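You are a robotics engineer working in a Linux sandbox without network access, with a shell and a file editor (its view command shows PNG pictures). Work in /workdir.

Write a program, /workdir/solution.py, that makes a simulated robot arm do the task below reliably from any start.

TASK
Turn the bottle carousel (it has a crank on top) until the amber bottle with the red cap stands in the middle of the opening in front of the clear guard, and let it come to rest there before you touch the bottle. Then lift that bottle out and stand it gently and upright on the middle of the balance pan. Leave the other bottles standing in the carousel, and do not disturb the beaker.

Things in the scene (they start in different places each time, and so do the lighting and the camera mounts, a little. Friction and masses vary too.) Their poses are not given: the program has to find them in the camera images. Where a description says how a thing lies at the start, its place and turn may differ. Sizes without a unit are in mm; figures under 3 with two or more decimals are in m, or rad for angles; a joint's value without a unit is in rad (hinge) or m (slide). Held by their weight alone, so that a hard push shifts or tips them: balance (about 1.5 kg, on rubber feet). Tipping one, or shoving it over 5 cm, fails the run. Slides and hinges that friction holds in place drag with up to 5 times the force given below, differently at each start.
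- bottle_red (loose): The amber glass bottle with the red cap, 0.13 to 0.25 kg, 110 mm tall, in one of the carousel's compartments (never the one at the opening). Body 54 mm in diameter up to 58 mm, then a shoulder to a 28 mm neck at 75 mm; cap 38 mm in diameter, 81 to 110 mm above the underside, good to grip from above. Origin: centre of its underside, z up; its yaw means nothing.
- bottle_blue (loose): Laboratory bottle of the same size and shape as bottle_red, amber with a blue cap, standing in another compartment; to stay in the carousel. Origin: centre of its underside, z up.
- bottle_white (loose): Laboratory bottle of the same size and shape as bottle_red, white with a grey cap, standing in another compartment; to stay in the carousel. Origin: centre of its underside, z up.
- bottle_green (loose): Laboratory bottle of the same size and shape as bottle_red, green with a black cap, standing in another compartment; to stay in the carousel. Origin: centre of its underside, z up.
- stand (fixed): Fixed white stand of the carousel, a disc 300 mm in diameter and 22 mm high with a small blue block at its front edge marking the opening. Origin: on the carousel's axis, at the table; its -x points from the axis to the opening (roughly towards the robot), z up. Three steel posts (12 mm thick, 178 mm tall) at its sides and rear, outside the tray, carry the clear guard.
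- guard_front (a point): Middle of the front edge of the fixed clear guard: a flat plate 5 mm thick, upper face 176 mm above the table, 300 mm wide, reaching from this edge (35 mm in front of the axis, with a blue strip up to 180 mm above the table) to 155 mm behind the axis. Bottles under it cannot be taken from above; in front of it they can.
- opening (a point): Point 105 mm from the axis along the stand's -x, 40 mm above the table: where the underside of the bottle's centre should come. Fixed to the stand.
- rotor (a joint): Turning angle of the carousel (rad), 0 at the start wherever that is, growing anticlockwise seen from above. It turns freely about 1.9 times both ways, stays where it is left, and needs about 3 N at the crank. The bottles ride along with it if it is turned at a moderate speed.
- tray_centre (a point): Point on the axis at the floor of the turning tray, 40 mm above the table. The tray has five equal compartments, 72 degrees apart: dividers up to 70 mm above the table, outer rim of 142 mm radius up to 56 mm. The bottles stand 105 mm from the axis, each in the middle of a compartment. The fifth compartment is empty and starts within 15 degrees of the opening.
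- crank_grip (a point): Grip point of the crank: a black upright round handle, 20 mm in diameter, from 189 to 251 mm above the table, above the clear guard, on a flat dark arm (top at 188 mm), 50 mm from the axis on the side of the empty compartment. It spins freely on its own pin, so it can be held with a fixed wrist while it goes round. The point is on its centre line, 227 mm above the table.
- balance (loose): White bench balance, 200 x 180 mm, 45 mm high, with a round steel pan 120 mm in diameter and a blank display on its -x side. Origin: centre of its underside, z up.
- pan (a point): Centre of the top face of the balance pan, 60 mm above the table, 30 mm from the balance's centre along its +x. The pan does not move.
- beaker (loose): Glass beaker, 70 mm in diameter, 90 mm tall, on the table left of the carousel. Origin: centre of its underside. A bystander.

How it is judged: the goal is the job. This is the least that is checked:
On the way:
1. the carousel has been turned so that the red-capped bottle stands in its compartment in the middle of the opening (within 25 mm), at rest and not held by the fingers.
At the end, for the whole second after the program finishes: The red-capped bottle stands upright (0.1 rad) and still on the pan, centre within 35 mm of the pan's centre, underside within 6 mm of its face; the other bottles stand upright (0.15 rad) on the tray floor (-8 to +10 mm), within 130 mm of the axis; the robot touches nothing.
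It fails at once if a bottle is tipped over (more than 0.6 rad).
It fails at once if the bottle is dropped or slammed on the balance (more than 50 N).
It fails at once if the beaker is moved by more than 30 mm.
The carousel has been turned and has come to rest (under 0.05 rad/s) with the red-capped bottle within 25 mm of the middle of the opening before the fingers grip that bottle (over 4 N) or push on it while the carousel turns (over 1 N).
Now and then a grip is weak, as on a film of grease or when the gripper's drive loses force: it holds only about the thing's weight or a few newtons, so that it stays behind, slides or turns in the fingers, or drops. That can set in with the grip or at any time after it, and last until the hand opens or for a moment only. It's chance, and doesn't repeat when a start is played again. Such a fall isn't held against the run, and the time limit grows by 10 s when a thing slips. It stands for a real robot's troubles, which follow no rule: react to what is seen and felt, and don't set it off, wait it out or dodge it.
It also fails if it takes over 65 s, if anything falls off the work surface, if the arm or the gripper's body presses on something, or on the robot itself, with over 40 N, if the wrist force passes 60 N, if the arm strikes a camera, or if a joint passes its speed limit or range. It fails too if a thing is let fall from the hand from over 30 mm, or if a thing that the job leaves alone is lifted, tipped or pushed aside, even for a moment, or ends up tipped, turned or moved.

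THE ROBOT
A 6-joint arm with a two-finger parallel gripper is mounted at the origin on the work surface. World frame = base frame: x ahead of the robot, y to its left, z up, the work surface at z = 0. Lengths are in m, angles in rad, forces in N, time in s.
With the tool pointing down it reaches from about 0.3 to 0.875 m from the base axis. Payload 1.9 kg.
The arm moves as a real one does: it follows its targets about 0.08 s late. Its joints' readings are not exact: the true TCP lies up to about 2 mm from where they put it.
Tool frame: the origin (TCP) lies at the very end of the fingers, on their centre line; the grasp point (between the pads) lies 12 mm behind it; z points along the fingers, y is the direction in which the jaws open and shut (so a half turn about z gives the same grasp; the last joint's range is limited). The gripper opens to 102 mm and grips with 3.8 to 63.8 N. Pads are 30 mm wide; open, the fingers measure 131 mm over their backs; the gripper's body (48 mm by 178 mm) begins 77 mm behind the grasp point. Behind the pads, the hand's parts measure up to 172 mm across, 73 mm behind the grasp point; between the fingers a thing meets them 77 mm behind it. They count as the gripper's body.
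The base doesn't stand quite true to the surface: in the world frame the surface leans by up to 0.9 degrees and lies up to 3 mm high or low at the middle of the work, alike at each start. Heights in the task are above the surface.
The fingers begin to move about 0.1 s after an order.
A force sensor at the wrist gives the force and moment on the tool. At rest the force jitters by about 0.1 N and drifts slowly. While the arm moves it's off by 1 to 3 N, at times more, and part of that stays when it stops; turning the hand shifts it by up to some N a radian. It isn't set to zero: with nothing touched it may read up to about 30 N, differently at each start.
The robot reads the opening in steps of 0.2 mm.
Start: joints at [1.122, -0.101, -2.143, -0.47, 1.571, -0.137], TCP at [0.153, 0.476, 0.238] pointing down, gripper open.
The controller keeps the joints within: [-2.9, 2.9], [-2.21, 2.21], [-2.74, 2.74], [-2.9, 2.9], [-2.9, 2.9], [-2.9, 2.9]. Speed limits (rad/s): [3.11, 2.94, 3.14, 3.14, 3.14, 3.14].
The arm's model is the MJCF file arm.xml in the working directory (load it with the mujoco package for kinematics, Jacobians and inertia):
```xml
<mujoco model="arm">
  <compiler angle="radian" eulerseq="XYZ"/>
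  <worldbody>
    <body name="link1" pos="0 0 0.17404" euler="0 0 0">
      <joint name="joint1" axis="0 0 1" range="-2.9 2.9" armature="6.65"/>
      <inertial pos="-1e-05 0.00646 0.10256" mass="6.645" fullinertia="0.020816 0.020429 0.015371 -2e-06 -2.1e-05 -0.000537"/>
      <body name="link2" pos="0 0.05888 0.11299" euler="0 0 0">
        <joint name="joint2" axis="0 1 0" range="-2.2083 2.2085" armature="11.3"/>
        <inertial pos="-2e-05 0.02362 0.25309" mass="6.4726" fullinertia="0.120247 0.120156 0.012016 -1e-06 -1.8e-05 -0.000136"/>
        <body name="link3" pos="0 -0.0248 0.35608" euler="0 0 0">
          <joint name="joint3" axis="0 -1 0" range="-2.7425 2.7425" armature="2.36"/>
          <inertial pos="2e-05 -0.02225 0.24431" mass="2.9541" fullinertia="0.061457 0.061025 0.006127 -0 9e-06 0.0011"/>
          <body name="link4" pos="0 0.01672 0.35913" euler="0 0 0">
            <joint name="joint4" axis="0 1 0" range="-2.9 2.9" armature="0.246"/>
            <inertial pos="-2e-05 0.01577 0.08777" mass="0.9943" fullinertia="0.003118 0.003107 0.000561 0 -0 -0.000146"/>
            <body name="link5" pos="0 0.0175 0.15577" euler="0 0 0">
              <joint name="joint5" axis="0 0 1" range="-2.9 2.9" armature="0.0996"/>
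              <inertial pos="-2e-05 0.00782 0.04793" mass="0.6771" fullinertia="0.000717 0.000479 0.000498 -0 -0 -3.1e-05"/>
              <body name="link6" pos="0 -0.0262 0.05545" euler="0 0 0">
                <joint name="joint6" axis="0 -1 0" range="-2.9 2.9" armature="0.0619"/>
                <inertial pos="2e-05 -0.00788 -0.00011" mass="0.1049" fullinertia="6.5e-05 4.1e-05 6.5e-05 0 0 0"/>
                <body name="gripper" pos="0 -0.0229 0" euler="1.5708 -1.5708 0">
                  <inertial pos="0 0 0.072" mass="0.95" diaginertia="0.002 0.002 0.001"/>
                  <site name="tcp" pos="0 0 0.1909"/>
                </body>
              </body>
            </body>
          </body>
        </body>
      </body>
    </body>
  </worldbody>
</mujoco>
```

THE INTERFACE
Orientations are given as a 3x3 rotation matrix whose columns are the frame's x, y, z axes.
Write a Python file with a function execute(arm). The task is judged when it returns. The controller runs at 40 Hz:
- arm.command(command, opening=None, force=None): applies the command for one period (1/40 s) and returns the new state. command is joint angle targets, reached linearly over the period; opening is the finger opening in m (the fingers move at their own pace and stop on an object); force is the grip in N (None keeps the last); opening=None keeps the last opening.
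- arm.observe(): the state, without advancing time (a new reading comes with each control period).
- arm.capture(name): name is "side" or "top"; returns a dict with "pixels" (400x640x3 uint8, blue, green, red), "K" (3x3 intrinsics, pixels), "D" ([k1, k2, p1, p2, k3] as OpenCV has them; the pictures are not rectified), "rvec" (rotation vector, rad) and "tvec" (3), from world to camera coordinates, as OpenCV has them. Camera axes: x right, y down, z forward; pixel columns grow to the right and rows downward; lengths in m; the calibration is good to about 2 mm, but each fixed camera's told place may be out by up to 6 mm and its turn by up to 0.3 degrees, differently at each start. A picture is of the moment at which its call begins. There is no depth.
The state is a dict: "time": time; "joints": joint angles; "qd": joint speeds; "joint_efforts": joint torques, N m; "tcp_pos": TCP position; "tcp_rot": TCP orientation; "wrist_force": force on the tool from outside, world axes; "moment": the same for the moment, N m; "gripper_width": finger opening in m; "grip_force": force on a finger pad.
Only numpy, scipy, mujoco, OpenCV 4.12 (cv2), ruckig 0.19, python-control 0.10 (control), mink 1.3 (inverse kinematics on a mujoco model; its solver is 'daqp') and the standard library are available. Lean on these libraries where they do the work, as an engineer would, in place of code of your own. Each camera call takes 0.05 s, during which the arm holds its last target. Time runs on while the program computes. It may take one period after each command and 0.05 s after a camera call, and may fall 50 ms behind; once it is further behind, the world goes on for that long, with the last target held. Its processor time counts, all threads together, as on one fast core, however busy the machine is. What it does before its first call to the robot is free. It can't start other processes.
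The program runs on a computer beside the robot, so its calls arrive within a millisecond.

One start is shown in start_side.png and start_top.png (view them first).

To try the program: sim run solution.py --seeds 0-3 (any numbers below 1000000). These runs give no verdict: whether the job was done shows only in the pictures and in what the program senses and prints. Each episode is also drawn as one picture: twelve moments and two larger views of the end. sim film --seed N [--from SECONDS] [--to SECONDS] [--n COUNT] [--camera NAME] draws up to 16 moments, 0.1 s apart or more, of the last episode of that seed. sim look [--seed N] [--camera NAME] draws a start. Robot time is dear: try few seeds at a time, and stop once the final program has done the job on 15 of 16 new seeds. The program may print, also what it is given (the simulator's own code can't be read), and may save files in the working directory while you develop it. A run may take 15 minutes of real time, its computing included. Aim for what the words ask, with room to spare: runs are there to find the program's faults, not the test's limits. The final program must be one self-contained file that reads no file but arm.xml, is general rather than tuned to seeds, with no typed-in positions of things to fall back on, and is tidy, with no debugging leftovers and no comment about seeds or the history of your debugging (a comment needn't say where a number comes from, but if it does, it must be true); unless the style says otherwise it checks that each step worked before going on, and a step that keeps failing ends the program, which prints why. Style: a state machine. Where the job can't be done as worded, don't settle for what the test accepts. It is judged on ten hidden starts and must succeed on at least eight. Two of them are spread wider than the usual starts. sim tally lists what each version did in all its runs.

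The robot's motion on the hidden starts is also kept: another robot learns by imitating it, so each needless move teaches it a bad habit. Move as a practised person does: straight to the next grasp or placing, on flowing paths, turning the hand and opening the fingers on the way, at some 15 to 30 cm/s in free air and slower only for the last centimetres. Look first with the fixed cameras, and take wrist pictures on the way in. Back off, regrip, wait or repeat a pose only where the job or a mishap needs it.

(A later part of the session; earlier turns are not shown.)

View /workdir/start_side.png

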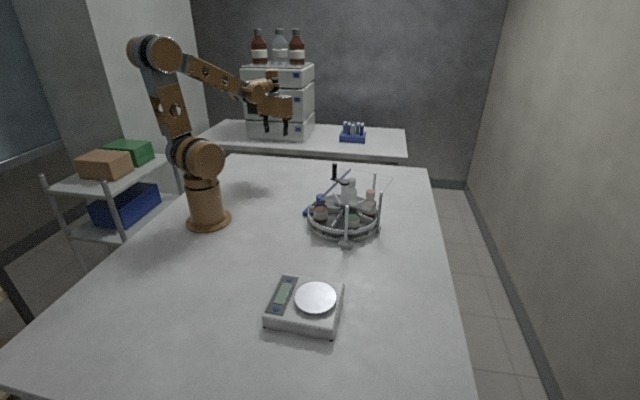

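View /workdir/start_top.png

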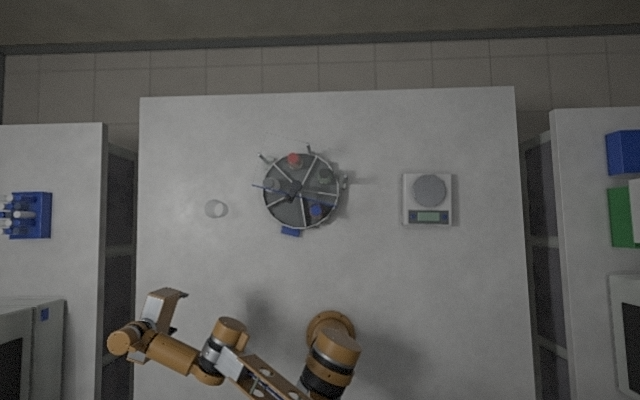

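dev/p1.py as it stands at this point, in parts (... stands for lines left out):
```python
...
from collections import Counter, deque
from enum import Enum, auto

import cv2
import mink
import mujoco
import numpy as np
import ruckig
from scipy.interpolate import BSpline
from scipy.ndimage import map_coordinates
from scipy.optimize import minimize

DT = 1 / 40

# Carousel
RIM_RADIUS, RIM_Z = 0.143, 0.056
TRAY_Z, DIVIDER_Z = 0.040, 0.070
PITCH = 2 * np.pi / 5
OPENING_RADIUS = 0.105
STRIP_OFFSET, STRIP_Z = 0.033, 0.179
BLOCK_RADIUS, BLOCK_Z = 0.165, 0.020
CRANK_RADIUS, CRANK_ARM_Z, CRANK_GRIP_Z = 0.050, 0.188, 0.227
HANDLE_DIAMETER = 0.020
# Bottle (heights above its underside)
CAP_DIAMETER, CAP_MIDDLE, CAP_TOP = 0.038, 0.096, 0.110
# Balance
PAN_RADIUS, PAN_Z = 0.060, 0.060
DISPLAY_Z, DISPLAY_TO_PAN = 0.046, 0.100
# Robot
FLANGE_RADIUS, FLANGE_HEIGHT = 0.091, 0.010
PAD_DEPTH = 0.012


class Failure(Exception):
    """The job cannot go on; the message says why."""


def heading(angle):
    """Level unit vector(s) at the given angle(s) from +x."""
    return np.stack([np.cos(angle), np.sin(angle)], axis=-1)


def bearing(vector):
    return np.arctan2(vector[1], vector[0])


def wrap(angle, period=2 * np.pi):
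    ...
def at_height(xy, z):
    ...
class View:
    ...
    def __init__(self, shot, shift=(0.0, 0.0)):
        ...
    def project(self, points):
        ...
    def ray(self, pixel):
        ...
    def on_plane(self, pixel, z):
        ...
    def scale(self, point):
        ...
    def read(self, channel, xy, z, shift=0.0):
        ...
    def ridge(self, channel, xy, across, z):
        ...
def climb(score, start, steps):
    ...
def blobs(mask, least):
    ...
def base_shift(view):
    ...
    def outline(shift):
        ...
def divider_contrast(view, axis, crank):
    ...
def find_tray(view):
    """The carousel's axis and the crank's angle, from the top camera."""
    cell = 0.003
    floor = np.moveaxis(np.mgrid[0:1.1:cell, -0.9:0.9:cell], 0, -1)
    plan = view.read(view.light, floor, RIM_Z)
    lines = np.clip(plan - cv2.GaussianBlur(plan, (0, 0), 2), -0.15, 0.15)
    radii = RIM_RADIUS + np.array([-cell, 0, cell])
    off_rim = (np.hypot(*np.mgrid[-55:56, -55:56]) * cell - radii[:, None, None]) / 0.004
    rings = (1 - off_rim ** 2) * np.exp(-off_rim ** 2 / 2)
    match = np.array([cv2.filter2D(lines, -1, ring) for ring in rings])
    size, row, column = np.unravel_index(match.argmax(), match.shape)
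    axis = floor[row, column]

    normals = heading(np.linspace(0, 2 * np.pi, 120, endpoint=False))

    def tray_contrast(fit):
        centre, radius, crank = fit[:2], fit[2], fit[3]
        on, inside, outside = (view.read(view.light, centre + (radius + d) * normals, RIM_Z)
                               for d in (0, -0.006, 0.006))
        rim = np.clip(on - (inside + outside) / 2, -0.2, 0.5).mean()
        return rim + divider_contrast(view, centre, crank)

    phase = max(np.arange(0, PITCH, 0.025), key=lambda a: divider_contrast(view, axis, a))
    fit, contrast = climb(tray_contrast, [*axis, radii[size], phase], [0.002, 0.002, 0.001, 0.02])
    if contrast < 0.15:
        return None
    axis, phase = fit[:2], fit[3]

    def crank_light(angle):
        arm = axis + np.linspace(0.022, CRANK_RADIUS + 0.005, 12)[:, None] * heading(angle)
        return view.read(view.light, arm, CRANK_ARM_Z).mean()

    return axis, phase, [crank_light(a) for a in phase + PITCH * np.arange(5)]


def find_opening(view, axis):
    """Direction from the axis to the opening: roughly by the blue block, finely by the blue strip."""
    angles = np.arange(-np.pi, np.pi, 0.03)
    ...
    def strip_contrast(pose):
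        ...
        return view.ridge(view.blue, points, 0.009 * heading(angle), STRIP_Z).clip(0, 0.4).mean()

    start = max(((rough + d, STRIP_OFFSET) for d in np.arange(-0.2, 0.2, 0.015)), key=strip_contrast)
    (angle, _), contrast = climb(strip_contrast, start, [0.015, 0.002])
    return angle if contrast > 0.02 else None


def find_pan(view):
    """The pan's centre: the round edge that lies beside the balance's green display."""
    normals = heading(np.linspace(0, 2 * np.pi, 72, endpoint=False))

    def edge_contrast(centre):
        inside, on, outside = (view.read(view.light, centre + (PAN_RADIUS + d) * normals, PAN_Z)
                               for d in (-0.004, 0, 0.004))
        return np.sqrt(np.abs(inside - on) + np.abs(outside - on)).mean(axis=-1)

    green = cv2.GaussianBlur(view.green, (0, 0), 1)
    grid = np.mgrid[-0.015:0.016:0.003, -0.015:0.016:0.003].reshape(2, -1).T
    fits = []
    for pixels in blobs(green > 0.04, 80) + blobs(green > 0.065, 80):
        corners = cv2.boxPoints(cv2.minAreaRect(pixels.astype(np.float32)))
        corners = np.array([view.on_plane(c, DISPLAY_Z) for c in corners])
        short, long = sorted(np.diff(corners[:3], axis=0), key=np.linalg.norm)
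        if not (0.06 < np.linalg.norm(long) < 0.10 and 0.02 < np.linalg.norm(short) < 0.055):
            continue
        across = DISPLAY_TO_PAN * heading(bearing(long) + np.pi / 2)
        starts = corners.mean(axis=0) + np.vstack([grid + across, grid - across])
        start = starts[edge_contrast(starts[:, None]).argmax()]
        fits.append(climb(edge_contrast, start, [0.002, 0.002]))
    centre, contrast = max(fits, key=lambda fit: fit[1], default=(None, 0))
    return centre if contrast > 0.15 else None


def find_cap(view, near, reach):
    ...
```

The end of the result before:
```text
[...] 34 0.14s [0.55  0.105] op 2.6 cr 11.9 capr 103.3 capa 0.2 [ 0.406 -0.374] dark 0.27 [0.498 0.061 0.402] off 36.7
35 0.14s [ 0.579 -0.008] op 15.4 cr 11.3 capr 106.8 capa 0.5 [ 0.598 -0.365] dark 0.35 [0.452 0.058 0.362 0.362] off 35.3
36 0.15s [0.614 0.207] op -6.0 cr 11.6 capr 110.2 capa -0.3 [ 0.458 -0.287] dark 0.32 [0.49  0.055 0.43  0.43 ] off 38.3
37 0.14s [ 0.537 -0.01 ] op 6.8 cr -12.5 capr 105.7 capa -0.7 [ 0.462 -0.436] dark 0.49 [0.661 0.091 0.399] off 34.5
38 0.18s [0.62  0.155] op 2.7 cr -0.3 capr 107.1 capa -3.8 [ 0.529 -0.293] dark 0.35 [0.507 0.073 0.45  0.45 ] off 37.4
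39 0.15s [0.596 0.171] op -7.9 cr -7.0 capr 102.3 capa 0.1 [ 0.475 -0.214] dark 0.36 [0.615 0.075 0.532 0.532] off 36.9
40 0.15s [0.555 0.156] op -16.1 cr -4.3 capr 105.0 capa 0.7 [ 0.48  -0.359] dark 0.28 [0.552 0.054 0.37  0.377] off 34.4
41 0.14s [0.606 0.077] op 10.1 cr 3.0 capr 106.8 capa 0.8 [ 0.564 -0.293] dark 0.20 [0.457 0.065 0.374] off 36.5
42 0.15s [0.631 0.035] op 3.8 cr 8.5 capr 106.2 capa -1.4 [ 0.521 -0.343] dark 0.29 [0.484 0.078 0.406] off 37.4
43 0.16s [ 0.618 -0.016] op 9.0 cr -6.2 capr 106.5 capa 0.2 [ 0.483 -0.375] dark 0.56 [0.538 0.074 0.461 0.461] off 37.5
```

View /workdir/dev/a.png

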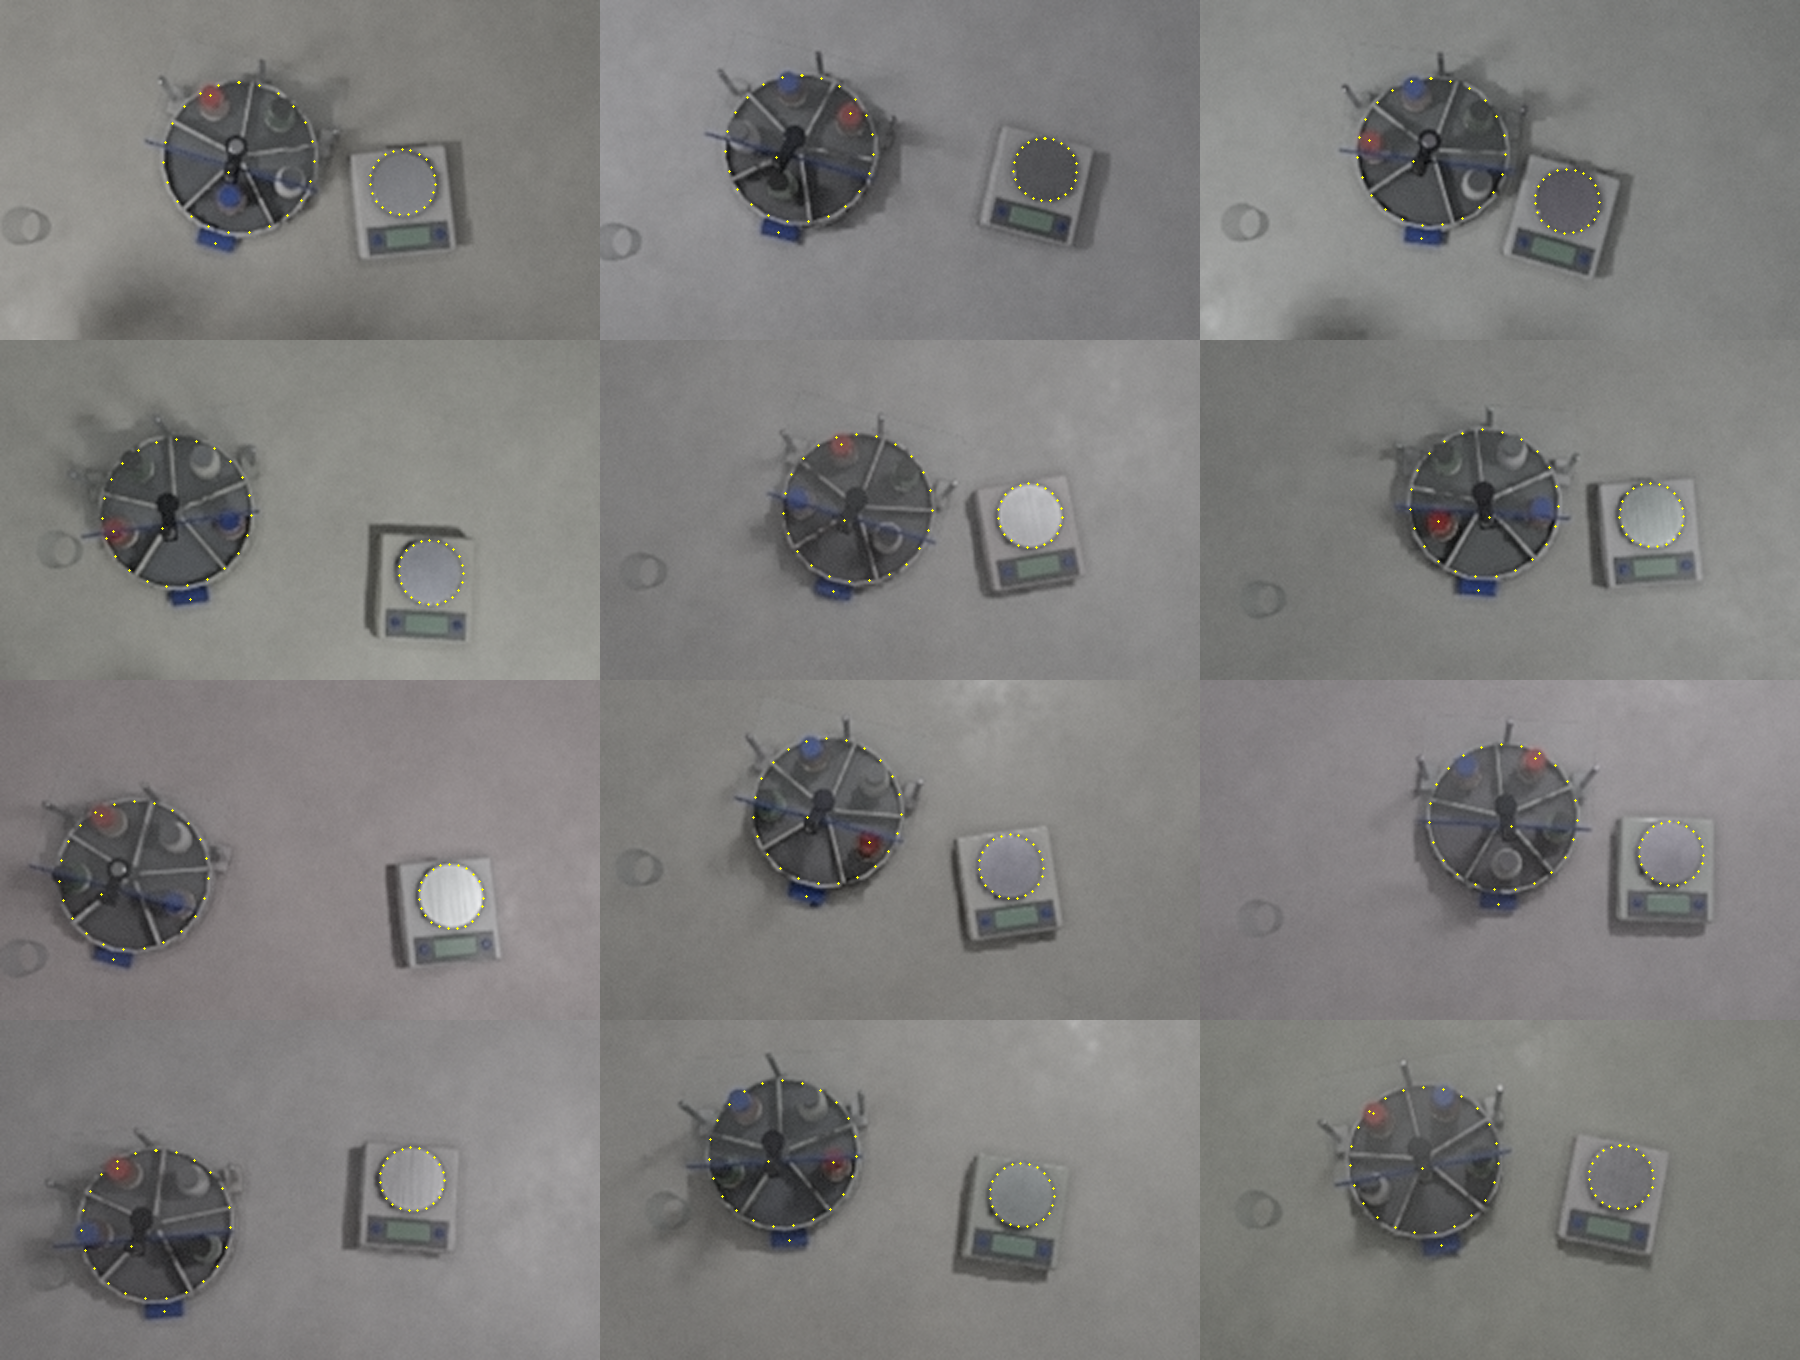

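```bash
cd /workdir; python - <<'E'
s=open('dev/p1.py').read()
s=s.replace("from scipy.interpolate import BSpline\n","from scipy.interpolate import BPoly, make_interp_spline\n")
s=s.replace("STRIP_Z = 0.033","STRIP_Z = 0.035")
s=s.replace("    return axis, phase, [crank_light(a) for a in phase + PITCH * np.arange(5)]","    return axis, min(phase + PITCH * np.arange(5), key=crank_light)")
s=s.replace("def find_pan(view):","def find_pan(view, axis):").replace("""        across = DISPLAY""","""        if np.linalg.norm(corners.mean(axis=0) - axis) < RIM_RADIUS + 0.03:
            continue
        across = DISPLAY""")
s=s.replace("PAD_DEPTH = 0.012\n","""PAD_DEPTH = 0.012
# Motion
SPEED, ACCELERATION, JERK = 0.28, 0.7, 4.0
CRANK_SPEED, TOUCH_SPEED = 0.08, 0.018
CRANK_YIELD = 0.0004  # m/s by which the hand gives way per newton
CRANK_GRIP, BOTTLE_GRIP = 40.0, 25.0
JAWS_OPEN = 0.070
CARRY_Z = 0.098  # of the bottle's underside
BUMP_FORCE, JAM_FORCE = 20.0, 40.0
MAX_TRIES = 4
""")
s+='''

# ---------------------------------------------------------------- motion

def progress(distance, speed, acceleration=ACCELERATION, end_speed=0.0):
    """Jerk-limited travel over a distance: one value for each control period."""
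    request, trajectory = ruckig.InputParameter(1), ruckig.Trajectory(1)
    request.current_position, request.target_position = [0.0], [distance]
    request.target_velocity = [end_speed]
    request.max_velocity, request.max_acceleration, request.max_jerk = [speed], [acceleration], [JERK]
    ruckig.Ruckig(1).calculate(request, trajectory)
    times = np.linspace(0, trajectory.duration, int(trajectory.duration / DT) + 2)[1:]
    return np.array([trajectory.at_time(t)[0][0] for t in times])


def rounded(waypoints):
    """The polyline with its corners rounded, as a function of arc length, and its length."""
    waypoints = np.array(waypoints)
    points = [waypoints[0]]
    for i in range(1, len(waypoints) - 1):
        ends = []
        for j in (i - 1, i + 1):
            leg = waypoints[j] - waypoints[i]
            share = 0.65 if j in (0, len(waypoints) - 1) else 0.5
            ends.append(waypoints[i] + share * leg * 0.15 / max(np.linalg.norm(leg), 0.15))
        corner = BPoly(np.array([ends[0], waypoints[i], ends[1]])[:, None], [0, 1])
        points.extend(corner(np.linspace(0, 1, 40)))
    points = np.array(points + [waypoints[-1]])
    arc = np.append(0, np.cumsum(np.linalg.norm(np.diff(points, axis=0), axis=1) + 1e-9))
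    return make_interp_spline(arc, points, k=1), arc[-1]


class Hand:
    """The gripper, pointing down, driven by its position and the direction of its jaws."""

    def __init__(self, arm):
        self.arm = arm
        self.posture = mink.Configuration(mujoco.MjModel.from_xml_path("arm.xml"))
        self.task = mink.FrameTask("tcp", "site", position_cost=1.0, orientation_cost=1.0)
        self.state = arm.observe()
        self.posture.update(np.array(self.state["joints"]))
        self.target = self.position
        self.jaws = bearing(np.array(self.state["tcp_rot"])[:, 1])
        self.forces = deque([self.state["wrist_force"]], maxlen=8)
        self.tare()

    @property
    def position(self):
        return np.array(self.state["tcp_pos"])

    @property
    def force(self):
        return self.state["wrist_force"] - self.bias

    def tare(self):
        self.bias = np.median(self.forces, axis=0)

    def holds(self, diameter):
        return abs(self.state["gripper_width"] - diameter) < 0.004

    def bumped(self):
        return np.linalg.norm(self.force) > BUMP_FORCE

    def step(self, target, opening=None, grip=None):
        """Command one control period."""
        self.target = np.array(target)
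        y, z = at_height(heading(self.jaws), 0.0), np.array([0.0, 0.0, -1.0])
        rotation = mink.SO3.from_matrix(np.column_stack([np.cross(y, z), y, z]))
        self.task.set_target(mink.SE3.from_rotation_and_translation(rotation, self.target))
        for _ in range(2):
            velocity = mink.solve_ik(self.posture, [self.task], DT, "daqp", damping=1e-6)
            self.posture.integrate_inplace(velocity, DT)
        if np.linalg.norm(self.task.compute_error(self.posture)) > 0.005:
            raise Failure("the path leaves the arm's reach")
        self.state = self.arm.command(self.posture.q, opening, grip)
        self.forces.append(self.state["wrist_force"])

    def move(self, waypoints, jaws=None, opening=None, speed=SPEED, end_speed=0.0, until=None):
        """Flow through the waypoints, turning the jaws on the way. False if until() cut it short."""
        path, length = rounded([self.target, *waypoints])
        first = self.jaws
        turn = 0.0 if jaws is None else wrap(jaws - first, np.pi)
        for s in progress(length, speed, end_speed=end_speed):
            self.jaws = first + turn * np.sin(np.pi / 2 * s / length)
            self.step(path(s), opening)
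            if until and until():
                return False
            if self.bumped():
                self.step(self.position)
                raise Failure("the hand ran into something")
        return True

    def settle(self):
        """Let the arm catch up with its target."""
        for _ in range(12):
            self.step(self.target)
            if np.abs(self.state["qd"]).max() < 0.01:
                return

    def close(self, grip):
        """Shut the fingers and return when they have stopped."""
        widths = deque(maxlen=3)
        for period in range(60):
            self.step(self.target, 0.0, grip)
            widths.append(self.state["gripper_width"])
            if period == 7:
                self.tare()
            if period > 8 and np.ptp(widths) < 0.0003:
                return

    def let_go(self, diameter):
        """Open the fingers and return as soon as they are clear of the thing."""
        for _ in range(60):
            self.step(self.target, JAWS_OPEN)
            if self.state["gripper_width"] > diameter + 0.012:
                return
        raise Failure("the fingers do not open")


# ---------------------------------------------------------------- the job

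class State(Enum):
    SURVEY = auto()
    GRIP_CRANK = auto()
    TURN = auto()
    RELEASE_CRANK = auto()
    GRIP_BOTTLE = auto()
    CARRY = auto()
    SET_DOWN = auto()
    WITHDRAW = auto()
    REGRIP_CRANK = auto()
    FIND_BOTTLE = auto()
    DONE = auto()


class Job:
    """One method for each state: it does its step, checks it and returns the next state."""

    def __init__(self, arm):
        self.arm = arm
        self.hand = Hand(arm)
        self.shifts = {}  # each camera's error, pixels
        self.axis = self.pan = None  # x, y
        self.opening = self.crank = None  # directions from the axis
        self.bottle = None  # centre of its underside
        self.felt_offset = np.zeros(3)  # where the hand feels things, less where they are seen

    def run(self):
        state, tries = State.SURVEY, Counter()
        while state is not State.DONE:
            tries[state] += 1
            if tries[state] > MAX_TRIES:
                raise Failure(f"no headway after {MAX_TRIES} tries of {state.name}")
            state = getattr(self, state.name.lower())()

    def report(self, message):
        print(f"{self.hand.state['time']:5.1f} s: {message}")

    def look(self, camera):
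        view = View(self.arm.capture(camera))
        if camera not in self.shifts:
            self.shifts[camera] = base_shift(view)
        view.shift = self.shifts[camera]
        return view

    def crank_grasp(self):
        return at_height(self.axis + CRANK_RADIUS * heading(self.crank), CRANK_GRIP_Z - PAD_DEPTH)

    def cap_grasp(self, underside):
        return underside + self.felt_offset + (CAP_MIDDLE - PAD_DEPTH) * UP

    def turn_left_to_do(self):
        return wrap(self.opening - bearing(self.bottle[:2] - self.axis))

    def sees_bottle_at(self, underside):
        return find_cap(self.look("side"), underside + CAP_MIDDLE * UP, 0.014) is not None

    def survey(self):
        top = self.look("top")
        self.look("side")
        tray = find_tray(top)
        if tray is None:
            self.report("cannot see the carousel")
            return State.SURVEY
        self.axis, self.crank = tray
        self.opening, self.pan = find_opening(top, self.axis), find_pan(top, self.axis)
        cap = find_cap(top, at_height(self.axis, TRAY_Z + CAP_MIDDLE), RIM_RADIUS)
        for name, found in (("opening", self.opening), ("pan", self.pan), ("red cap", cap)):
            if found is None:
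                self.report(f"cannot see the {name}")
                return State.SURVEY
        self.bottle = at_height(top.on_plane(cap, TRAY_Z + CAP_MIDDLE), TRAY_Z)
        return State.GRIP_CRANK

    def grip_crank(self):
        """Sweep in from the front, above the guard, so that the handle enters the open jaws."""
        grasp = self.crank_grasp()
        front = grasp + at_height(0.08 * heading(self.opening), 0.005)
        self.hand.move([front, grasp], jaws=self.opening + np.pi / 2, opening=JAWS_OPEN)
        return self.close_on_crank()

    def regrip_crank(self):
        hand, grasp = self.hand, self.crank_grasp()
        hand.let_go(HANDLE_DIAMETER)
        if abs((grasp - hand.target)[:2] @ heading(hand.jaws)) < 0.018:
            hand.move([grasp])
        else:
            hand.move([hand.target + 0.07 * UP, grasp + 0.07 * UP, grasp])
        return self.close_on_crank()

    def close_on_crank(self):
        self.hand.close(CRANK_GRIP)
        if self.hand.holds(HANDLE_DIAMETER):
            return State.TURN
        self.report("missed the crank")
        self.measure_turn(self.crank)
        return State.REGRIP_CRANK

    def turn(self):
        """Crank the shorter way round, giving way to every force that is not along the circle."""
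        hand, angle = self.hand, self.crank
        centre = hand.target - at_height(CRANK_RADIUS * heading(angle), 0.0)
        for arc in progress(self.turn_left_to_do() * CRANK_RADIUS, CRANK_SPEED, 0.2):
            outward = at_height(heading(bearing(hand.position - centre)), 0.0)
            centre += CRANK_YIELD * DT * (outward * (hand.force @ outward) + UP * hand.force[2])
            angle = self.crank + arc / CRANK_RADIUS
            hand.step(centre + at_height(CRANK_RADIUS * heading(angle), 0.0))
            if not hand.holds(HANDLE_DIAMETER) or np.linalg.norm(hand.force) > JAM_FORCE:
                hand.step(hand.position)
                break
        hand.settle()
        self.measure_turn(angle)
        slip, rest = abs(wrap(self.crank - angle)), abs(self.turn_left_to_do())
        self.report(f"turned: the bottle is {1000 * rest * OPENING_RADIUS:.0f} mm beside the opening's middle")
        if rest < 0.06:
            across = heading(hand.jaws)
            felt = (hand.position - self.crank_grasp())[:2] @ across
            if slip < 0.1 and hand.holds(HANDLE_DIAMETER):
                self.felt_offset = at_height(felt * across, 0.0)
            return State.RELEASE_CRANK
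        if slip < 0.1 and hand.holds(HANDLE_DIAMETER) and not hand.bumped():
            return State.TURN
        self.report("the crank slipped or jammed")
        return State.REGRIP_CRANK

    def measure_turn(self, expected):
        """Read the crank's angle off the dividers that the arm leaves in sight."""
        top = self.look("top")
        angles = expected + np.arange(-PITCH / 2, PITCH / 2, 0.01)
        contrasts = [divider_contrast(top, self.axis, angle) for angle in angles]
        crank = angles[np.argmax(contrasts)] if max(contrasts) > 0.02 else expected
        spoke = self.bottle[:2] - self.axis
        self.bottle[:2] = self.axis + np.linalg.norm(spoke) * heading(bearing(spoke) + crank - self.crank)
        self.crank = crank

    def release_crank(self):
        """Let go, and slide the jaws off the handle towards the opening on the way to the cap."""
        self.hand.step(self.hand.target, JAWS_OPEN)
        seen = self.sees_bottle_at(self.bottle)
        self.hand.let_go(HANDLE_DIAMETER)
        return State.GRIP_BOTTLE if seen else State.FIND_BOTTLE

    def grip_bottle(self):
        hand, grasp = self.hand, self.cap_grasp(self.bottle)
        hand.move([at_height(grasp[:2], hand.target[2]), grasp], opening=JAWS_OPEN)
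        hand.close(BOTTLE_GRIP)
        if hand.holds(CAP_DIAMETER):
            return State.CARRY
        self.report("missed the cap")
        return State.FIND_BOTTLE

    def carry(self):
        """Lift just clear of the dividers, swing round the guard and come down over the pan."""
        hand = self.hand
        route = [self.bottle[:2], *self.detour(self.bottle[:2], self.pan), self.pan]
        undersides = [*at_height(route, CARRY_Z), at_height(self.pan, PAN_Z + 0.008)]
        hand.move([self.cap_grasp(u) for u in undersides], end_speed=TOUCH_SPEED,
                  until=lambda: not hand.holds(CAP_DIAMETER))
        if hand.holds(CAP_DIAMETER):
            return State.SET_DOWN
        self.report("the bottle slipped out")
        return State.FIND_BOTTLE

    def detour(self, start, end):
        """A waypoint in front of the guard's corner, if the straight way passes too near it."""
        front, side = heading(self.opening), heading(self.opening + np.pi / 2)
        side *= np.sign((end - self.axis) @ side)
        clear = self.axis + 0.14 * front + 0.16 * side
        share = (clear - start) @ side / ((end - start) @ side)
        too_near = 0 < share < 1 and (start + share * (end - start) - clear) @ front < 0
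        return [clear] if too_near else []

    def set_down(self):
        hand = self.hand
        lowest = self.cap_grasp(at_height(self.pan, PAN_Z - 0.012))[2]
        while hand.target[2] > lowest:
            hand.tare()
            hand.step(hand.target - TOUCH_SPEED * DT * UP)
            if hand.force[2] > 3.0:
                hand.step(at_height(hand.target[:2], hand.position[2]))
                return State.WITHDRAW
        raise Failure("the bottle did not meet the pan")

    def withdraw(self):
        hand = self.hand
        hand.let_go(CAP_DIAMETER)
        hand.tare()
        hand.move([hand.target + 0.07 * UP])
        self.bottle = at_height(self.pan, PAN_Z)
        if self.sees_bottle_at(self.bottle):
            self.report("the bottle stands on the pan")
            return State.DONE
        return State.FIND_BOTTLE

    def find_bottle(self):
        self.look("top"), self.look("side")
        for _ in range(40):
            self.hand.step(self.hand.target)
        raise Failure("lost the bottle")


def execute(arm):
    try:
        Job(arm).run()
    except Failure as failure:
        print(f"Stopped: {failure}")
'''
s=s.replace("DT = 1 / 40\n","DT = 1 / 40\nUP = np.array([0.0, 0.0, 1.0])\n")
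open('solution.py','w').write(s)
E
cat > dev/wrap.py <<'E'

import pickle,time,sys
class Rec:
    def __init__(s,a): s.a=a; s.log=[]; s.shots=[]; s.job=None
    def observe(s): return s.a.observe()
    def capture(s,n):
        c=s.a.capture(n); s.shots.append((n,len(s.log),c)); return c
    def command(s,q,o=None,f=None):
        st=s.a.command(q,o,f); fr=sys._getframe()
        while fr.f_back.f_code.co_name!='run': fr=fr.f_back
        s.log.append(dict(st,target=s.job.hand.target,name=fr.f_code.co_name)); return st
def execute(arm):
    r=Rec(arm); j=r.job=Job(r)
    try: j.run()
    except Failure as e: print('Stopped',e)
    finally:
        fn='/workdir/data/r%d.pkl'%time.time_ns()
        info={k:v for k,v in vars(j).items() if k not in('arm','hand')}
        pickle.dump(dict(log=r.log,shots=r.shots,info=info),open(fn,'wb')); print('LOG',fn); print('felt',(j.felt_offset*1e3).round(1))
E
cat > dev/go.sh <<'E'
cd /workdir; cat solution.py dev/wrap.py $2 > dev/run.py; sim run dev/run.py --seeds $1 | tee /tmp/out | grep -v LOG
awk '/^seed/{s=$2; sub(":","",s)} /LOG/{system("mv "$2" data/run"s".pkl")}' /tmp/out
E
cat > dev/dump.py <<'E'
import pickle,sys,numpy as np
np.set_printoptions(precision=1,suppress=True,linewidth=200,floatmode='fixed')
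d=pickle.load(open(f'/workdir/data/run{sys.argv[1]}.pkl','rb')); a,b,k=float(sys.argv[2]),float(sys.argv[3]),int(sys.argv[4])
f0=d['log'][0]['wrist_force'];m0=d['log'][0]['moment']
for l in d['log'][::k]:
    if a<=l['time']<=b: print('%.2f'%l['time'],l['name'][:9],l['tcp_pos']*1e3,(l['target']-l['tcp_pos'])*1e3,'F',l['wrist_force']-f0,'w %.1f g %.1f'%(l['gripper_width']*1e3,l['grip_force']))
E
bash dev/go.sh 0-1; python dev/dump.py 0 0 30 3; python -c "import matplotlib"
```

```text
seed 0: ran (12.15 s, 0.07 s of it while the program computed)
  peaks (forces smoothed over 0.04 s; joint_speed as a share of its limit): {'wrist_N': 12.4, 'joint_speed': 0.28}
  printed:
      5.2 s: turned: the bottle is 2 mm beside the opening's middle
     10.8 s: the bottle stands on the pan
    felt [0.6 2.1 0. ]
seed 1: ran (13.3 s, 0.07 s of it while the program computed)
  peaks (forces smoothed over 0.04 s; joint_speed as a share of its limit): {'wrist_N': 20.36, 'joint_speed': 0.28}
  printed:
      5.2 s: turned: the bottle is 11 mm beside the opening's middle
      5.2 s: the crank slipped or jammed
      6.6 s: turned: the bottle is 4 mm beside the opening's middle
     11.9 s: the bottle stands on the pan
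    felt [-0.1  0.4  0. ]
seed 0 drawn, picture: /workdir/pics/film_6_0.png
seed 1 drawn, picture: /workdir/pics/film_6_1.png
2 run
0.20 grip_cran [153.2 475.5 237.9] [ 0.0 -0.0  0.0] F [0.0 0.0 0.0] w 102.0 g 0.0
0.28 grip_cran [153.1 475.3 237.8] [ 0.5 -0.4  0.1] F [ 0.2 -0.2  0.1] w 102.0 g 0.0
0.35 grip_cran [153.1 474.7 237.5] [ 2.1 -2.1  0.2] F [-0.2  1.0  0.6] w 89.8 g 0.0
0.42 grip_cran [154.6 472.3 237.2] [ 4.3 -5.1  0.3] F [-1.1  0.5  0.9] w 74.7 g 0.0
0.50 grip_cran [158.4 466.9 236.9] [ 6.6 -8.3  0.3] F [-0.6  0.9  0.5] w 71.0 g 0.0
0.57 grip_cran [164.9 458.2 236.8] [  8.4 -11.5  -0.1] F [-1.9  2.1 -1.2] w 70.2 g 0.0
0.65 grip_cran [173.4 446.2 236.5] [ 10.2 -14.3  -0.5] F [-0.9  2.5  0.2] w 70.0 g 0.0
0.72 grip_cran [183.9 431.3 236.0] [ 11.4 -16.0  -0.7] F [-1.9 -1.3 -0.1] w 70.0 g 0.0
0.80 grip_cran [195.8 414.5 235.6] [ 11.5 -16.4  -1.0] F [-0.9  0.6 -1.2] w 70.0 g 0.0
0.88 grip_cran [208.1 397.1 235.2] [ 11.2 -16.3  -1.4] F [-0.2 -0.4 -1.1] w 70.0 g 0.0
0.95 grip_cran [220.4 379.8 234.8] [ 10.9 -16.2  -1.7] F [-0.7 -1.2 -1.2] w 70.0 g 0.0
1.02 grip_cran [232.5 362.6 234.1] [ 10.9 -16.1  -1.8] F [2.6 1.3 0.2] w 70.0 g 0.0
1.10 grip_cran [244.6 345.4 233.4] [ 10.8 -16.1  -1.8] F [ 0.4 -0.1 -0.4] w 70.0 g 0.0
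1.18 grip_cran [256.6 328.1 232.7] [ 10.8 -16.1  -1.8] F [ 0.5 -1.0  0.2] w 70.0 g 0.0
1.25 grip_cran [268.7 310.9 232.0] [ 10.8 -16.1  -1.9] F [-0.2  0.1  0.2] w 70.0 g 0.0
1.32 grip_cran [280.7 293.7 231.3] [ 10.8 -16.0  -1.9] F [-1.1  0.2 -0.5] w 70.0 g 0.0
1.40 grip_cran [292.8 276.5 230.6] [ 10.7 -16.0  -1.9] F [ 0.4  2.1 -0.7] w 70.0 g 0.0
1.48 grip_cran [304.8 259.2 229.9] [ 10.7 -16.0  -2.0] F [0.6 0.3 0.7] w 70.0 g 0.0
1.55 grip_cran [316.8 242.0 229.1] [ 10.7 -15.9  -1.9] F [0.1 1.1 0.6] w 70.0 g 0.0
1.62 grip_cran [328.4 224.5 228.0] [ 11.2 -15.6  -1.6] F [0.6 1.2 1.3] w 70.0 g 0.0
1.70 grip_cran [340.4 207.3 227.4] [ 11.2 -15.6  -1.8] F [0.5 0.0 0.2] w 70.0 g 0.0
1.77 grip_cran [351.9 189.9 226.1] [ 11.7 -15.4  -1.2] F [-0.3  1.2 -0.9] w 70.0 g 0.0
1.85 grip_cran [363.7 172.6 225.1] [ 11.9 -15.3  -1.0] F [ 1.4 -0.9 -0.7] w 70.0 g 0.0
1.93 grip_cran [375.8 155.4 224.4] [ 11.9 -15.3  -1.0] F [2.1 0.3 0.1] w 70.0 g 0.0
2.00 grip_cran [387.8 138.3 223.7] [ 12.3 -15.1  -1.0] F [ 0.5 -0.6  0.3] w 70.0 g 0.0
2.08 grip_cran [400.2 121.3 223.0] [ 13.0 -14.5  -1.2] F [ 0.2 -0.6 -0.3] w 70.0 g 0.0
2.15 grip_cran [413.4 104.9 222.4] [ 13.8 -13.7  -1.4] F [-0.7  0.5 -0.6] w 70.0 g 0.0
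2.23 grip_cran [427.4  89.3 221.6] [ 14.9 -12.7  -1.6] F [-0.8 -1.2  0.7] w 70.0 g 0.0
2.30 grip_cran [442.5  74.7 220.6] [ 16.1 -11.1  -1.7] F [0.1 0.8 1.2] w 70.0 g 0.0
2.38 grip_cran [458.8  61.7 219.5] [16.7 -8.4 -1.7] F [-1.0 -1.4  0.1] w 70.0 g 0.0
2.45 grip_cran [475.6  51.3 218.1] [15.5 -4.5 -1.3] F [ 0.4 -0.1 -0.4] w 70.0 g 0.0
2.52 grip_cran [491.0  44.7 216.3] [12.7 -1.6 -0.3] F [-0.5 -1.5  0.0] w 70.0 g 0.0
2.60 grip_cran [503.2  41.2 214.6] [ 9.2 -0.7  0.9] F [ 0.6 -1.7 -0.4] w 70.0 g 0.0
2.67 grip_cran [511.7  39.1 213.5] [ 5.7 -0.1  1.6] F [ 1.3 -0.4 -0.6] w 70.0 g 0.0
2.75 grip_cran [516.7  38.1 213.5] [2.7 0.4 1.5] F [ 1.3 -0.1 -0.9] w 70.0 g 0.0
2.83 grip_cran [518.7  37.9 214.3] [1.0 0.5 0.7] F [ 0.5 -0.4  0.0] w 70.0 g 0.0
2.90 grip_cran [519.1  37.9 215.0] [ 0.6  0.5 -0.0] F [ 0.6 -0.8  0.1] w 70.0 g 0.0
2.98 grip_cran [519.1  37.8 215.5] [ 0.5  0.5 -0.5] F [ 0.4 -0.6  0.0] w 63.4 g 0.0
3.05 grip_cran [519.3  37.8 215.6] [ 0.4  0.5 -0.6] F [ 0.6 -0.6  0.1] w 44.6 g 0.0
3.12 grip_cran [519.5  38.3 215.8] [ 0.2  0.0 -0.8] F [ 4.4  9.1 -0.9] w 22.9 g 7.5
3.20 grip_cran [519.6  38.6 215.9] [ 0.0 -0.3 -0.9] F [0.3 0.2 0.8] w 19.4 g 39.9
3.27 turn [519.7  38.6 215.8] [-0.1 -0.5 -0.8] F [-2.4  1.6  2.9] w 19.4 g 39.9
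3.35 turn [519.7  38.6 215.8] [-0.5 -1.8 -0.7] F [-3.0  1.8  3.8] w 19.4 g 39.9
3.42 turn [519.7  38.4 215.8] [-0.9 -3.9 -0.6] F [-4.5  6.9  3.4] w 19.4 g 39.9
3.50 turn [519.5  36.9 215.8] [-1.1 -5.9 -0.5] F [-2.7  9.0  2.0] w 19.4 g 39.9
3.58 turn [519.1  33.6 215.9] [-0.8 -7.1 -0.5] F [ 0.9  7.0 -1.4] w 19.4 g 39.9
3.65 turn [519.1  28.9 215.9] [-0.1 -8.0 -0.6] F [ 1.4  7.1 -2.8] w 19.4 g 39.9
3.73 turn [519.6  23.2 215.9] [ 0.9 -8.2 -0.6] F [ 7.4  7.6 -3.3] w 19.4 g 39.9
3.80 turn [520.9  17.4 215.9] [ 1.9 -7.9 -0.8] F [ 7.4  8.1 -3.1] w 19.4 g 39.9
3.88 turn [523.1  11.7 215.8] [ 2.5 -7.4 -0.8] F [-0.0  7.2  2.7] w 19.4 g 39.9
3.95 turn [526.0   6.0 215.8] [ 2.9 -6.7 -0.7] F [-1.4  5.8  2.1] w 19.4 g 39.9
4.03 turn [529.4   1.0 215.8] [ 3.4 -6.1 -0.7] F [-2.8  6.8  2.7] w 19.4 g 39.9
4.10 turn [533.4  -3.6 215.9] [ 3.9 -5.6 -0.6] F [-2.7  5.0  2.2] w 19.4 g 39.9
4.17 turn [537.8  -7.6 215.9] [ 4.3 -5.0 -0.6] F [-3.2  4.6  2.7] w 19.4 g 39.9
4.25 turn [542.7 -11.0 215.9] [ 4.7 -4.4 -0.5] F [-3.6  4.4  3.5] w 19.4 g 39.9
4.33 turn [547.9 -13.9 216.0] [ 5.0 -3.7 -0.5] F [-4.9  5.1  3.2] w 19.4 g 39.9
4.40 turn [553.4 -16.1 216.0] [ 5.3 -3.0 -0.4] F [-5.6  5.1  3.4] w 19.4 g 39.9
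4.47 turn [559.1 -17.6 216.0] [ 5.4 -2.2 -0.4] F [-4.9  5.0  3.1] w 19.4 g 39.9
4.55 turn [565.0 -18.5 216.1] [ 5.5 -1.4 -0.3] F [-4.9  7.3  3.4] w 19.4 g 39.9
4.62 turn [571.0 -18.7 216.1] [ 5.5 -0.4 -0.2] F [-5.7  7.1  4.6] w 19.4 g 39.9
4.70 turn [576.8 -18.1 216.2] [ 5.4  0.4 -0.1] F [-7.4  4.9  5.2] w 19.4 g 39.9
4.78 turn [582.5 -16.9 216.2] [ 5.2  1.3 -0.0] F [-8.4  4.1  5.2] w 19.4 g 39.9
4.85 turn [587.9 -15.1 216.3] [4.3 1.7 0.1] F [-7.2  3.2  4.4] w 19.4 g 39.9
4.92 turn [592.4 -13.0 216.3] [3.1 1.7 0.1] F [-6.2  3.1  4.9] w 19.4 g 39.9
5.00 turn [595.6 -11.1 216.3] [2.0 1.5 0.2] F [-5.5  1.1  3.6] w 19.4 g 39.9
5.08 turn [597.7  -9.7 216.4] [1.2 1.2 0.3] F [-5.1 -0.1  2.1] w 19.4 g 39.9
5.15 turn [598.8  -8.9 216.4] [0.5 0.8 0.3] F [-5.2 -0.8  1.2] w 19.4 g 39.9
5.22 turn [599.1  -8.6 216.4] [0.2 0.6 0.3] F [-4.0 -1.6  0.9] w 19.4 g 39.9
5.40 release_c [599.2  -8.5 216.5] [0.1 0.5 0.3] F [ 0.2 -0.6 -0.4] w 21.5 g 0.0
5.47 release_c [599.5  -8.3 216.8] [-0.2  0.3 -0.1] F [ 0.2 -0.8  0.2] w 38.0 g 0.0
5.55 grip_bott [599.5  -8.3 216.9] [-0.5  0.5 -0.2] F [ 0.3 -0.9  0.2] w 58.8 g 0.0
5.62 grip_bott [599.5  -8.2 217.0] [-2.1  1.2 -0.3] F [ 0.4 -0.8  0.2] w 67.7 g 0.0
5.70 grip_bott [597.6  -7.2 216.7] [-4.8  2.7  0.0] F [ 1.1 -1.3  0.4] w 69.5 g 0.0
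5.78 grip_bott [592.5  -4.7 215.9] [-7.6  4.5  0.8] F [ 1.3 -1.8  0.1] w 69.8 g 0.0
5.85 grip_bott [584.1  -0.2 215.5] [-10.4   6.2   1.2] F [ 1.5 -1.4 -0.4] w 70.0 g 0.0
5.92 grip_bott [572.5   6.1 215.7] [-13.5   7.9   1.1] F [ 2.2 -1.0  1.9] w 70.0 g 0.0
6.00 grip_bott [557.7  14.2 215.9] [-15.9   9.1   0.6] F [2.4 0.1 1.1] w 70.0 g 0.0
6.08 grip_bott [540.5  23.6 215.9] [-16.8   9.6  -1.4] F [0.7 0.6 0.8] w 70.0 g 0.0
6.15 grip_bott [522.7  33.7 214.9] [-16.8   9.2  -4.9] F [-0.3 -0.1  1.5] w 70.0 g 0.0
6.22 grip_bott [505.2  43.6 211.5] [-16.1   8.4  -9.9] F [-1.0 -2.2  1.5] w 70.0 g 0.0
6.30 grip_bott [489.3  52.7 204.1] [-13.4   6.5 -16.5] F [-1.6 -2.0  1.2] w 70.0 g 0.0
6.38 grip_bott [476.9  60.1 191.6] [ -7.8   2.8 -21.8] F [-0.1 -0.3  0.6] w 70.0 g 0.0
6.45 grip_bott [470.1  64.2 174.8] [ -2.2  -0.6 -21.5] F [-0.7  0.6  0.1] w 70.0 g 0.0
6.53 grip_bott [467.8  65.0 156.3] [  0.1  -1.4 -15.9] F [-0.9 -2.5 -0.5] w 70.0 g 0.0
6.60 grip_bott [466.9  64.9 140.3] [ 1.0 -1.4 -8.9] F [-0.2 -1.3 -1.3] w 70.0 g 0.0
6.67 grip_bott [466.3  64.8 129.6] [ 1.6 -1.2 -3.4] F [ 0.7 -0.8 -0.5] w 70.0 g 0.0
6.75 grip_bott [466.3  64.7 124.3] [ 1.6 -1.2 -0.0] F [ 0.3 -0.7 -0.6] w 70.0 g 0.0
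6.83 grip_bott [467.1  64.5 123.5] [ 0.9 -1.0  0.5] F [ 0.6 -0.6 -0.3] w 70.0 g 0.0
6.90 grip_bott [467.8  64.2 124.4] [ 0.1 -0.7 -0.4] F [ 0.1 -0.4  0.8] w 70.0 g 0.0
6.97 grip_bott [468.1  64.0 125.0] [-0.2 -0.5 -1.0] F [ 0.3 -0.4  0.4] w 63.4 g 0.0
7.05 grip_bott [468.2  63.8 125.1] [-0.2 -0.3 -1.1] F [ 0.3 -0.6  0.1] w 44.6 g 0.0
7.12 grip_bott [468.2  63.8 125.1] [-0.3 -0.2 -1.1] F [ 0.2 -0.1 -0.1] w 37.6 g 24.9
7.20 carry [468.2  63.7 125.1] [-0.3 -0.2 -0.8] F [0.2 0.4 1.8] w 37.6 g 24.9
7.28 carry [468.2  63.7 125.1] [-0.3 -0.1  1.1] F [ 0.5 -0.0  0.5] w 37.6 g 24.9
7.35 carry [467.1  63.6 125.3] [ 0.8 -0.1  6.0] F [ 0.8 -0.6 -2.2] w 37.6 g 25.0
7.42 carry [466.0  63.6 129.0] [ 1.9 -0.0 11.2] F [-0.4 -0.0 -2.9] w 37.6 g 25.0
7.50 carry [466.0  63.5 137.9] [ 1.4 -1.0 15.0] F [ 0.3  0.0 -2.6] w 37.6 g 25.0
7.58 carry [465.5  62.3 151.0] [-2.2 -7.5 15.7] F [ 1.9  1.3 -3.8] w 37.6 g 25.0
7.65 carry [462.4  55.4 165.7] [ -7.2 -15.5  10.2] F [-0.3  0.8 -2.3] w 37.6 g 25.0
7.72 carry [456.4  40.9 178.0] [-10.6 -18.7   2.4] F [ 0.1  1.6 -1.5] w 37.6 g 25.0
7.80 carry [447.2  22.5 183.8] [-11.2 -18.5  -1.9] F [ 1.0  0.8 -0.5] w 37.6 g 25.0
7.88 carry [436.8   3.4 184.8] [-10.7 -17.7  -2.8] F [ 0.8  0.9 -0.2] w 37.6 g 25.0
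7.95 carry [426.5 -15.3 184.0] [ -9.2 -17.8  -2.0] F [-0.4  0.1 -1.1] w 37.6 g 25.0
8.03 carry [417.6 -34.2 183.6] [ -6.2 -18.8  -1.6] F [-0.4  0.2 -3.7] w 37.6 g 25.0
8.10 carry [412.0 -54.2 184.2] [ -2.8 -19.4  -2.2] F [-0.4 -0.2 -1.1] w 37.6 g 25.0
8.18 carry [409.4 -74.9 184.4] [  1.5 -19.4  -2.4] F [-1.9  0.7 -1.4] w 37.6 g 25.0
8.25 carry [410.8 -95.6 184.2] [  5.8 -18.6  -2.2] F [-0.0 -1.5 -2.1] w 37.6 g 25.0
8.32 carry [ 416.6 -115.8  184.1] [  9.1 -17.0  -2.1] F [-0.2 -3.0 -0.6] w 37.6 g 25.0
8.40 carry [ 425.5 -134.6  183.5] [ 11.5 -15.5  -1.5] F [-0.1 -1.3 -0.2] w 37.6 g 25.0
8.47 carry [ 436.8 -151.9  182.7] [ 12.1 -15.3  -0.7] F [-1.2 -1.1 -1.1] w 37.6 g 25.0
8.55 carry [ 448.7 -168.5  182.0] [ 12.1 -15.7   0.0] F [ 1.0 -1.3 -2.4] w 37.6 g 25.0
8.62 carry [ 460.6 -185.2  181.6] [ 12.0 -16.1   0.4] F [ 0.4 -2.6 -3.1] w 37.6 g 25.0
8.70 carry [ 472.8 -202.3  181.9] [ 11.7 -16.1  -0.0] F [ 0.1 -1.9 -1.4] w 37.6 g 25.0
8.78 carry [ 485.1 -219.5  182.3] [ 11.0 -15.6  -1.5] F [ 3.1 -0.7 -1.6] w 37.6 g 25.0
8.85 carry [ 496.8 -236.3  181.5] [  9.9 -14.0  -3.2] F [-0.9 -0.1 -2.9] w 37.6 g 25.0
8.93 carry [ 507.3 -251.5  178.8] [  7.8 -10.8  -5.0] F [-0.1 -1.6 -0.2] w 37.6 g 25.0
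9.00 carry [ 515.2 -263.4  173.4] [ 4.7 -5.9 -7.2] F [ 0.8 -2.6 -0.2] w 37.6 g 25.0
9.07 carry [ 519.7 -270.2  165.5] [ 0.6  0.4 -6.9] F [ 1.3 -2.9 -0.6] w 37.6 g 25.0
9.15 carry [ 519.6 -270.7  156.7] [ 0.7  0.9 -2.3] F [ 1.4 -0.5 -2.5] w 37.6 g 25.0
9.22 carry [ 518.9 -270.0  152.5] [ 1.4  0.2 -0.0] F [-0.1 -0.6 -3.2] w 37.6 g 25.0
9.30 set_down [ 519.6 -270.0  152.5] [ 0.7  0.2 -1.4] F [ 0.3 -0.7 -2.0] w 37.6 g 25.0
9.38 set_down [ 520.6 -270.3  153.0] [-0.3  0.5 -3.3] F [ 0.7 -0.5 -1.4] w 37.6 g 25.0
9.45 set_down [ 520.8 -270.3  152.0] [-0.5  0.4 -3.6] F [ 0.5 -0.5 -1.3] w 37.6 g 25.0
9.53 set_down [ 520.6 -270.0  149.8] [-0.3  0.2 -2.8] F [ 0.6 -0.4 -2.1] w 37.6 g 25.0
9.60 set_down [ 520.4 -269.9  147.7] [-0.1  0.0 -2.0] F [ 1.0 -1.0 -1.0] w 37.6 g 25.0
9.68 set_down [ 520.3 -269.8  145.9] [-0.0 -0.0 -1.5] F [ 0.7 -1.2 -1.3] w 37.6 g 25.0
9.75 set_down [ 521.0 -270.3  145.3] [-0.7  0.4  0.0] F [-0.1 -0.4  5.3] w 37.6 g 24.9
9.82 withdraw [ 520.9 -270.3  145.3] [-0.6  0.5  0.0] F [ 0.5 -0.9  1.5] w 37.6 g 24.9
9.90 withdraw [ 520.5 -270.0  145.2] [-0.2  0.2  0.1] F [ 0.1 -0.6  0.1] w 44.0 g 0.0
9.97 withdraw [ 520.4 -269.9  145.1] [-0.1  0.1  0.2] F [ 0.1 -0.7  0.3] w 61.7 g 0.0
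10.05 withdraw [ 520.2 -269.8  145.0] [0.1 0.0 0.9] F [ 0.3 -0.6  0.2] w 68.3 g 0.0
10.12 withdraw [ 519.8 -269.6  145.1] [ 0.5 -0.3  3.5] F [ 0.7 -0.3 -0.4] w 69.6 g 0.0
10.20 withdraw [ 519.3 -269.2  147.1] [ 1.0 -0.6  7.7] F [ 0.1 -0.0 -1.2] w 69.8 g 0.0
10.28 withdraw [ 519.2 -269.1  153.2] [ 1.1 -0.7 11.2] F [-0.6 -1.2 -0.9] w 70.0 g 0.0
10.35 withdraw [ 519.5 -269.4  163.6] [ 0.8 -0.5 12.6] F [ 0.5 -1.8 -1.4] w 70.0 g 0.0
10.43 withdraw [ 519.9 -269.7  176.5] [ 0.4 -0.2 11.9] F [ 0.8 -0.3  0.0] w 70.0 g 0.0
10.50 withdraw [ 520.3 -269.9  189.9] [-0.0  0.1  9.8] F [ 0.8 -1.2  1.3] w 70.0 g 0.0
10.57 withdraw [ 520.7 -270.1  202.0] [-0.4  0.3  6.2] F [ 0.4 -1.0  1.2] w 70.0 g 0.0
10.65 withdraw [ 521.0 -270.4  211.3] [-0.7  0.5  1.9] F [ 1.1 -1.4  1.5] w 70.0 g 0.0
10.72 withdraw [ 521.0 -270.4  216.2] [-0.7  0.6 -1.1] F [ 0.8 -0.8  1.2] w 70.0 g 0.0
10.80 withdraw [ 520.6 -270.1  216.7] [-0.3  0.3 -1.4] F [-0.0 -1.1  0.3] w 70.0 g 0.0
```

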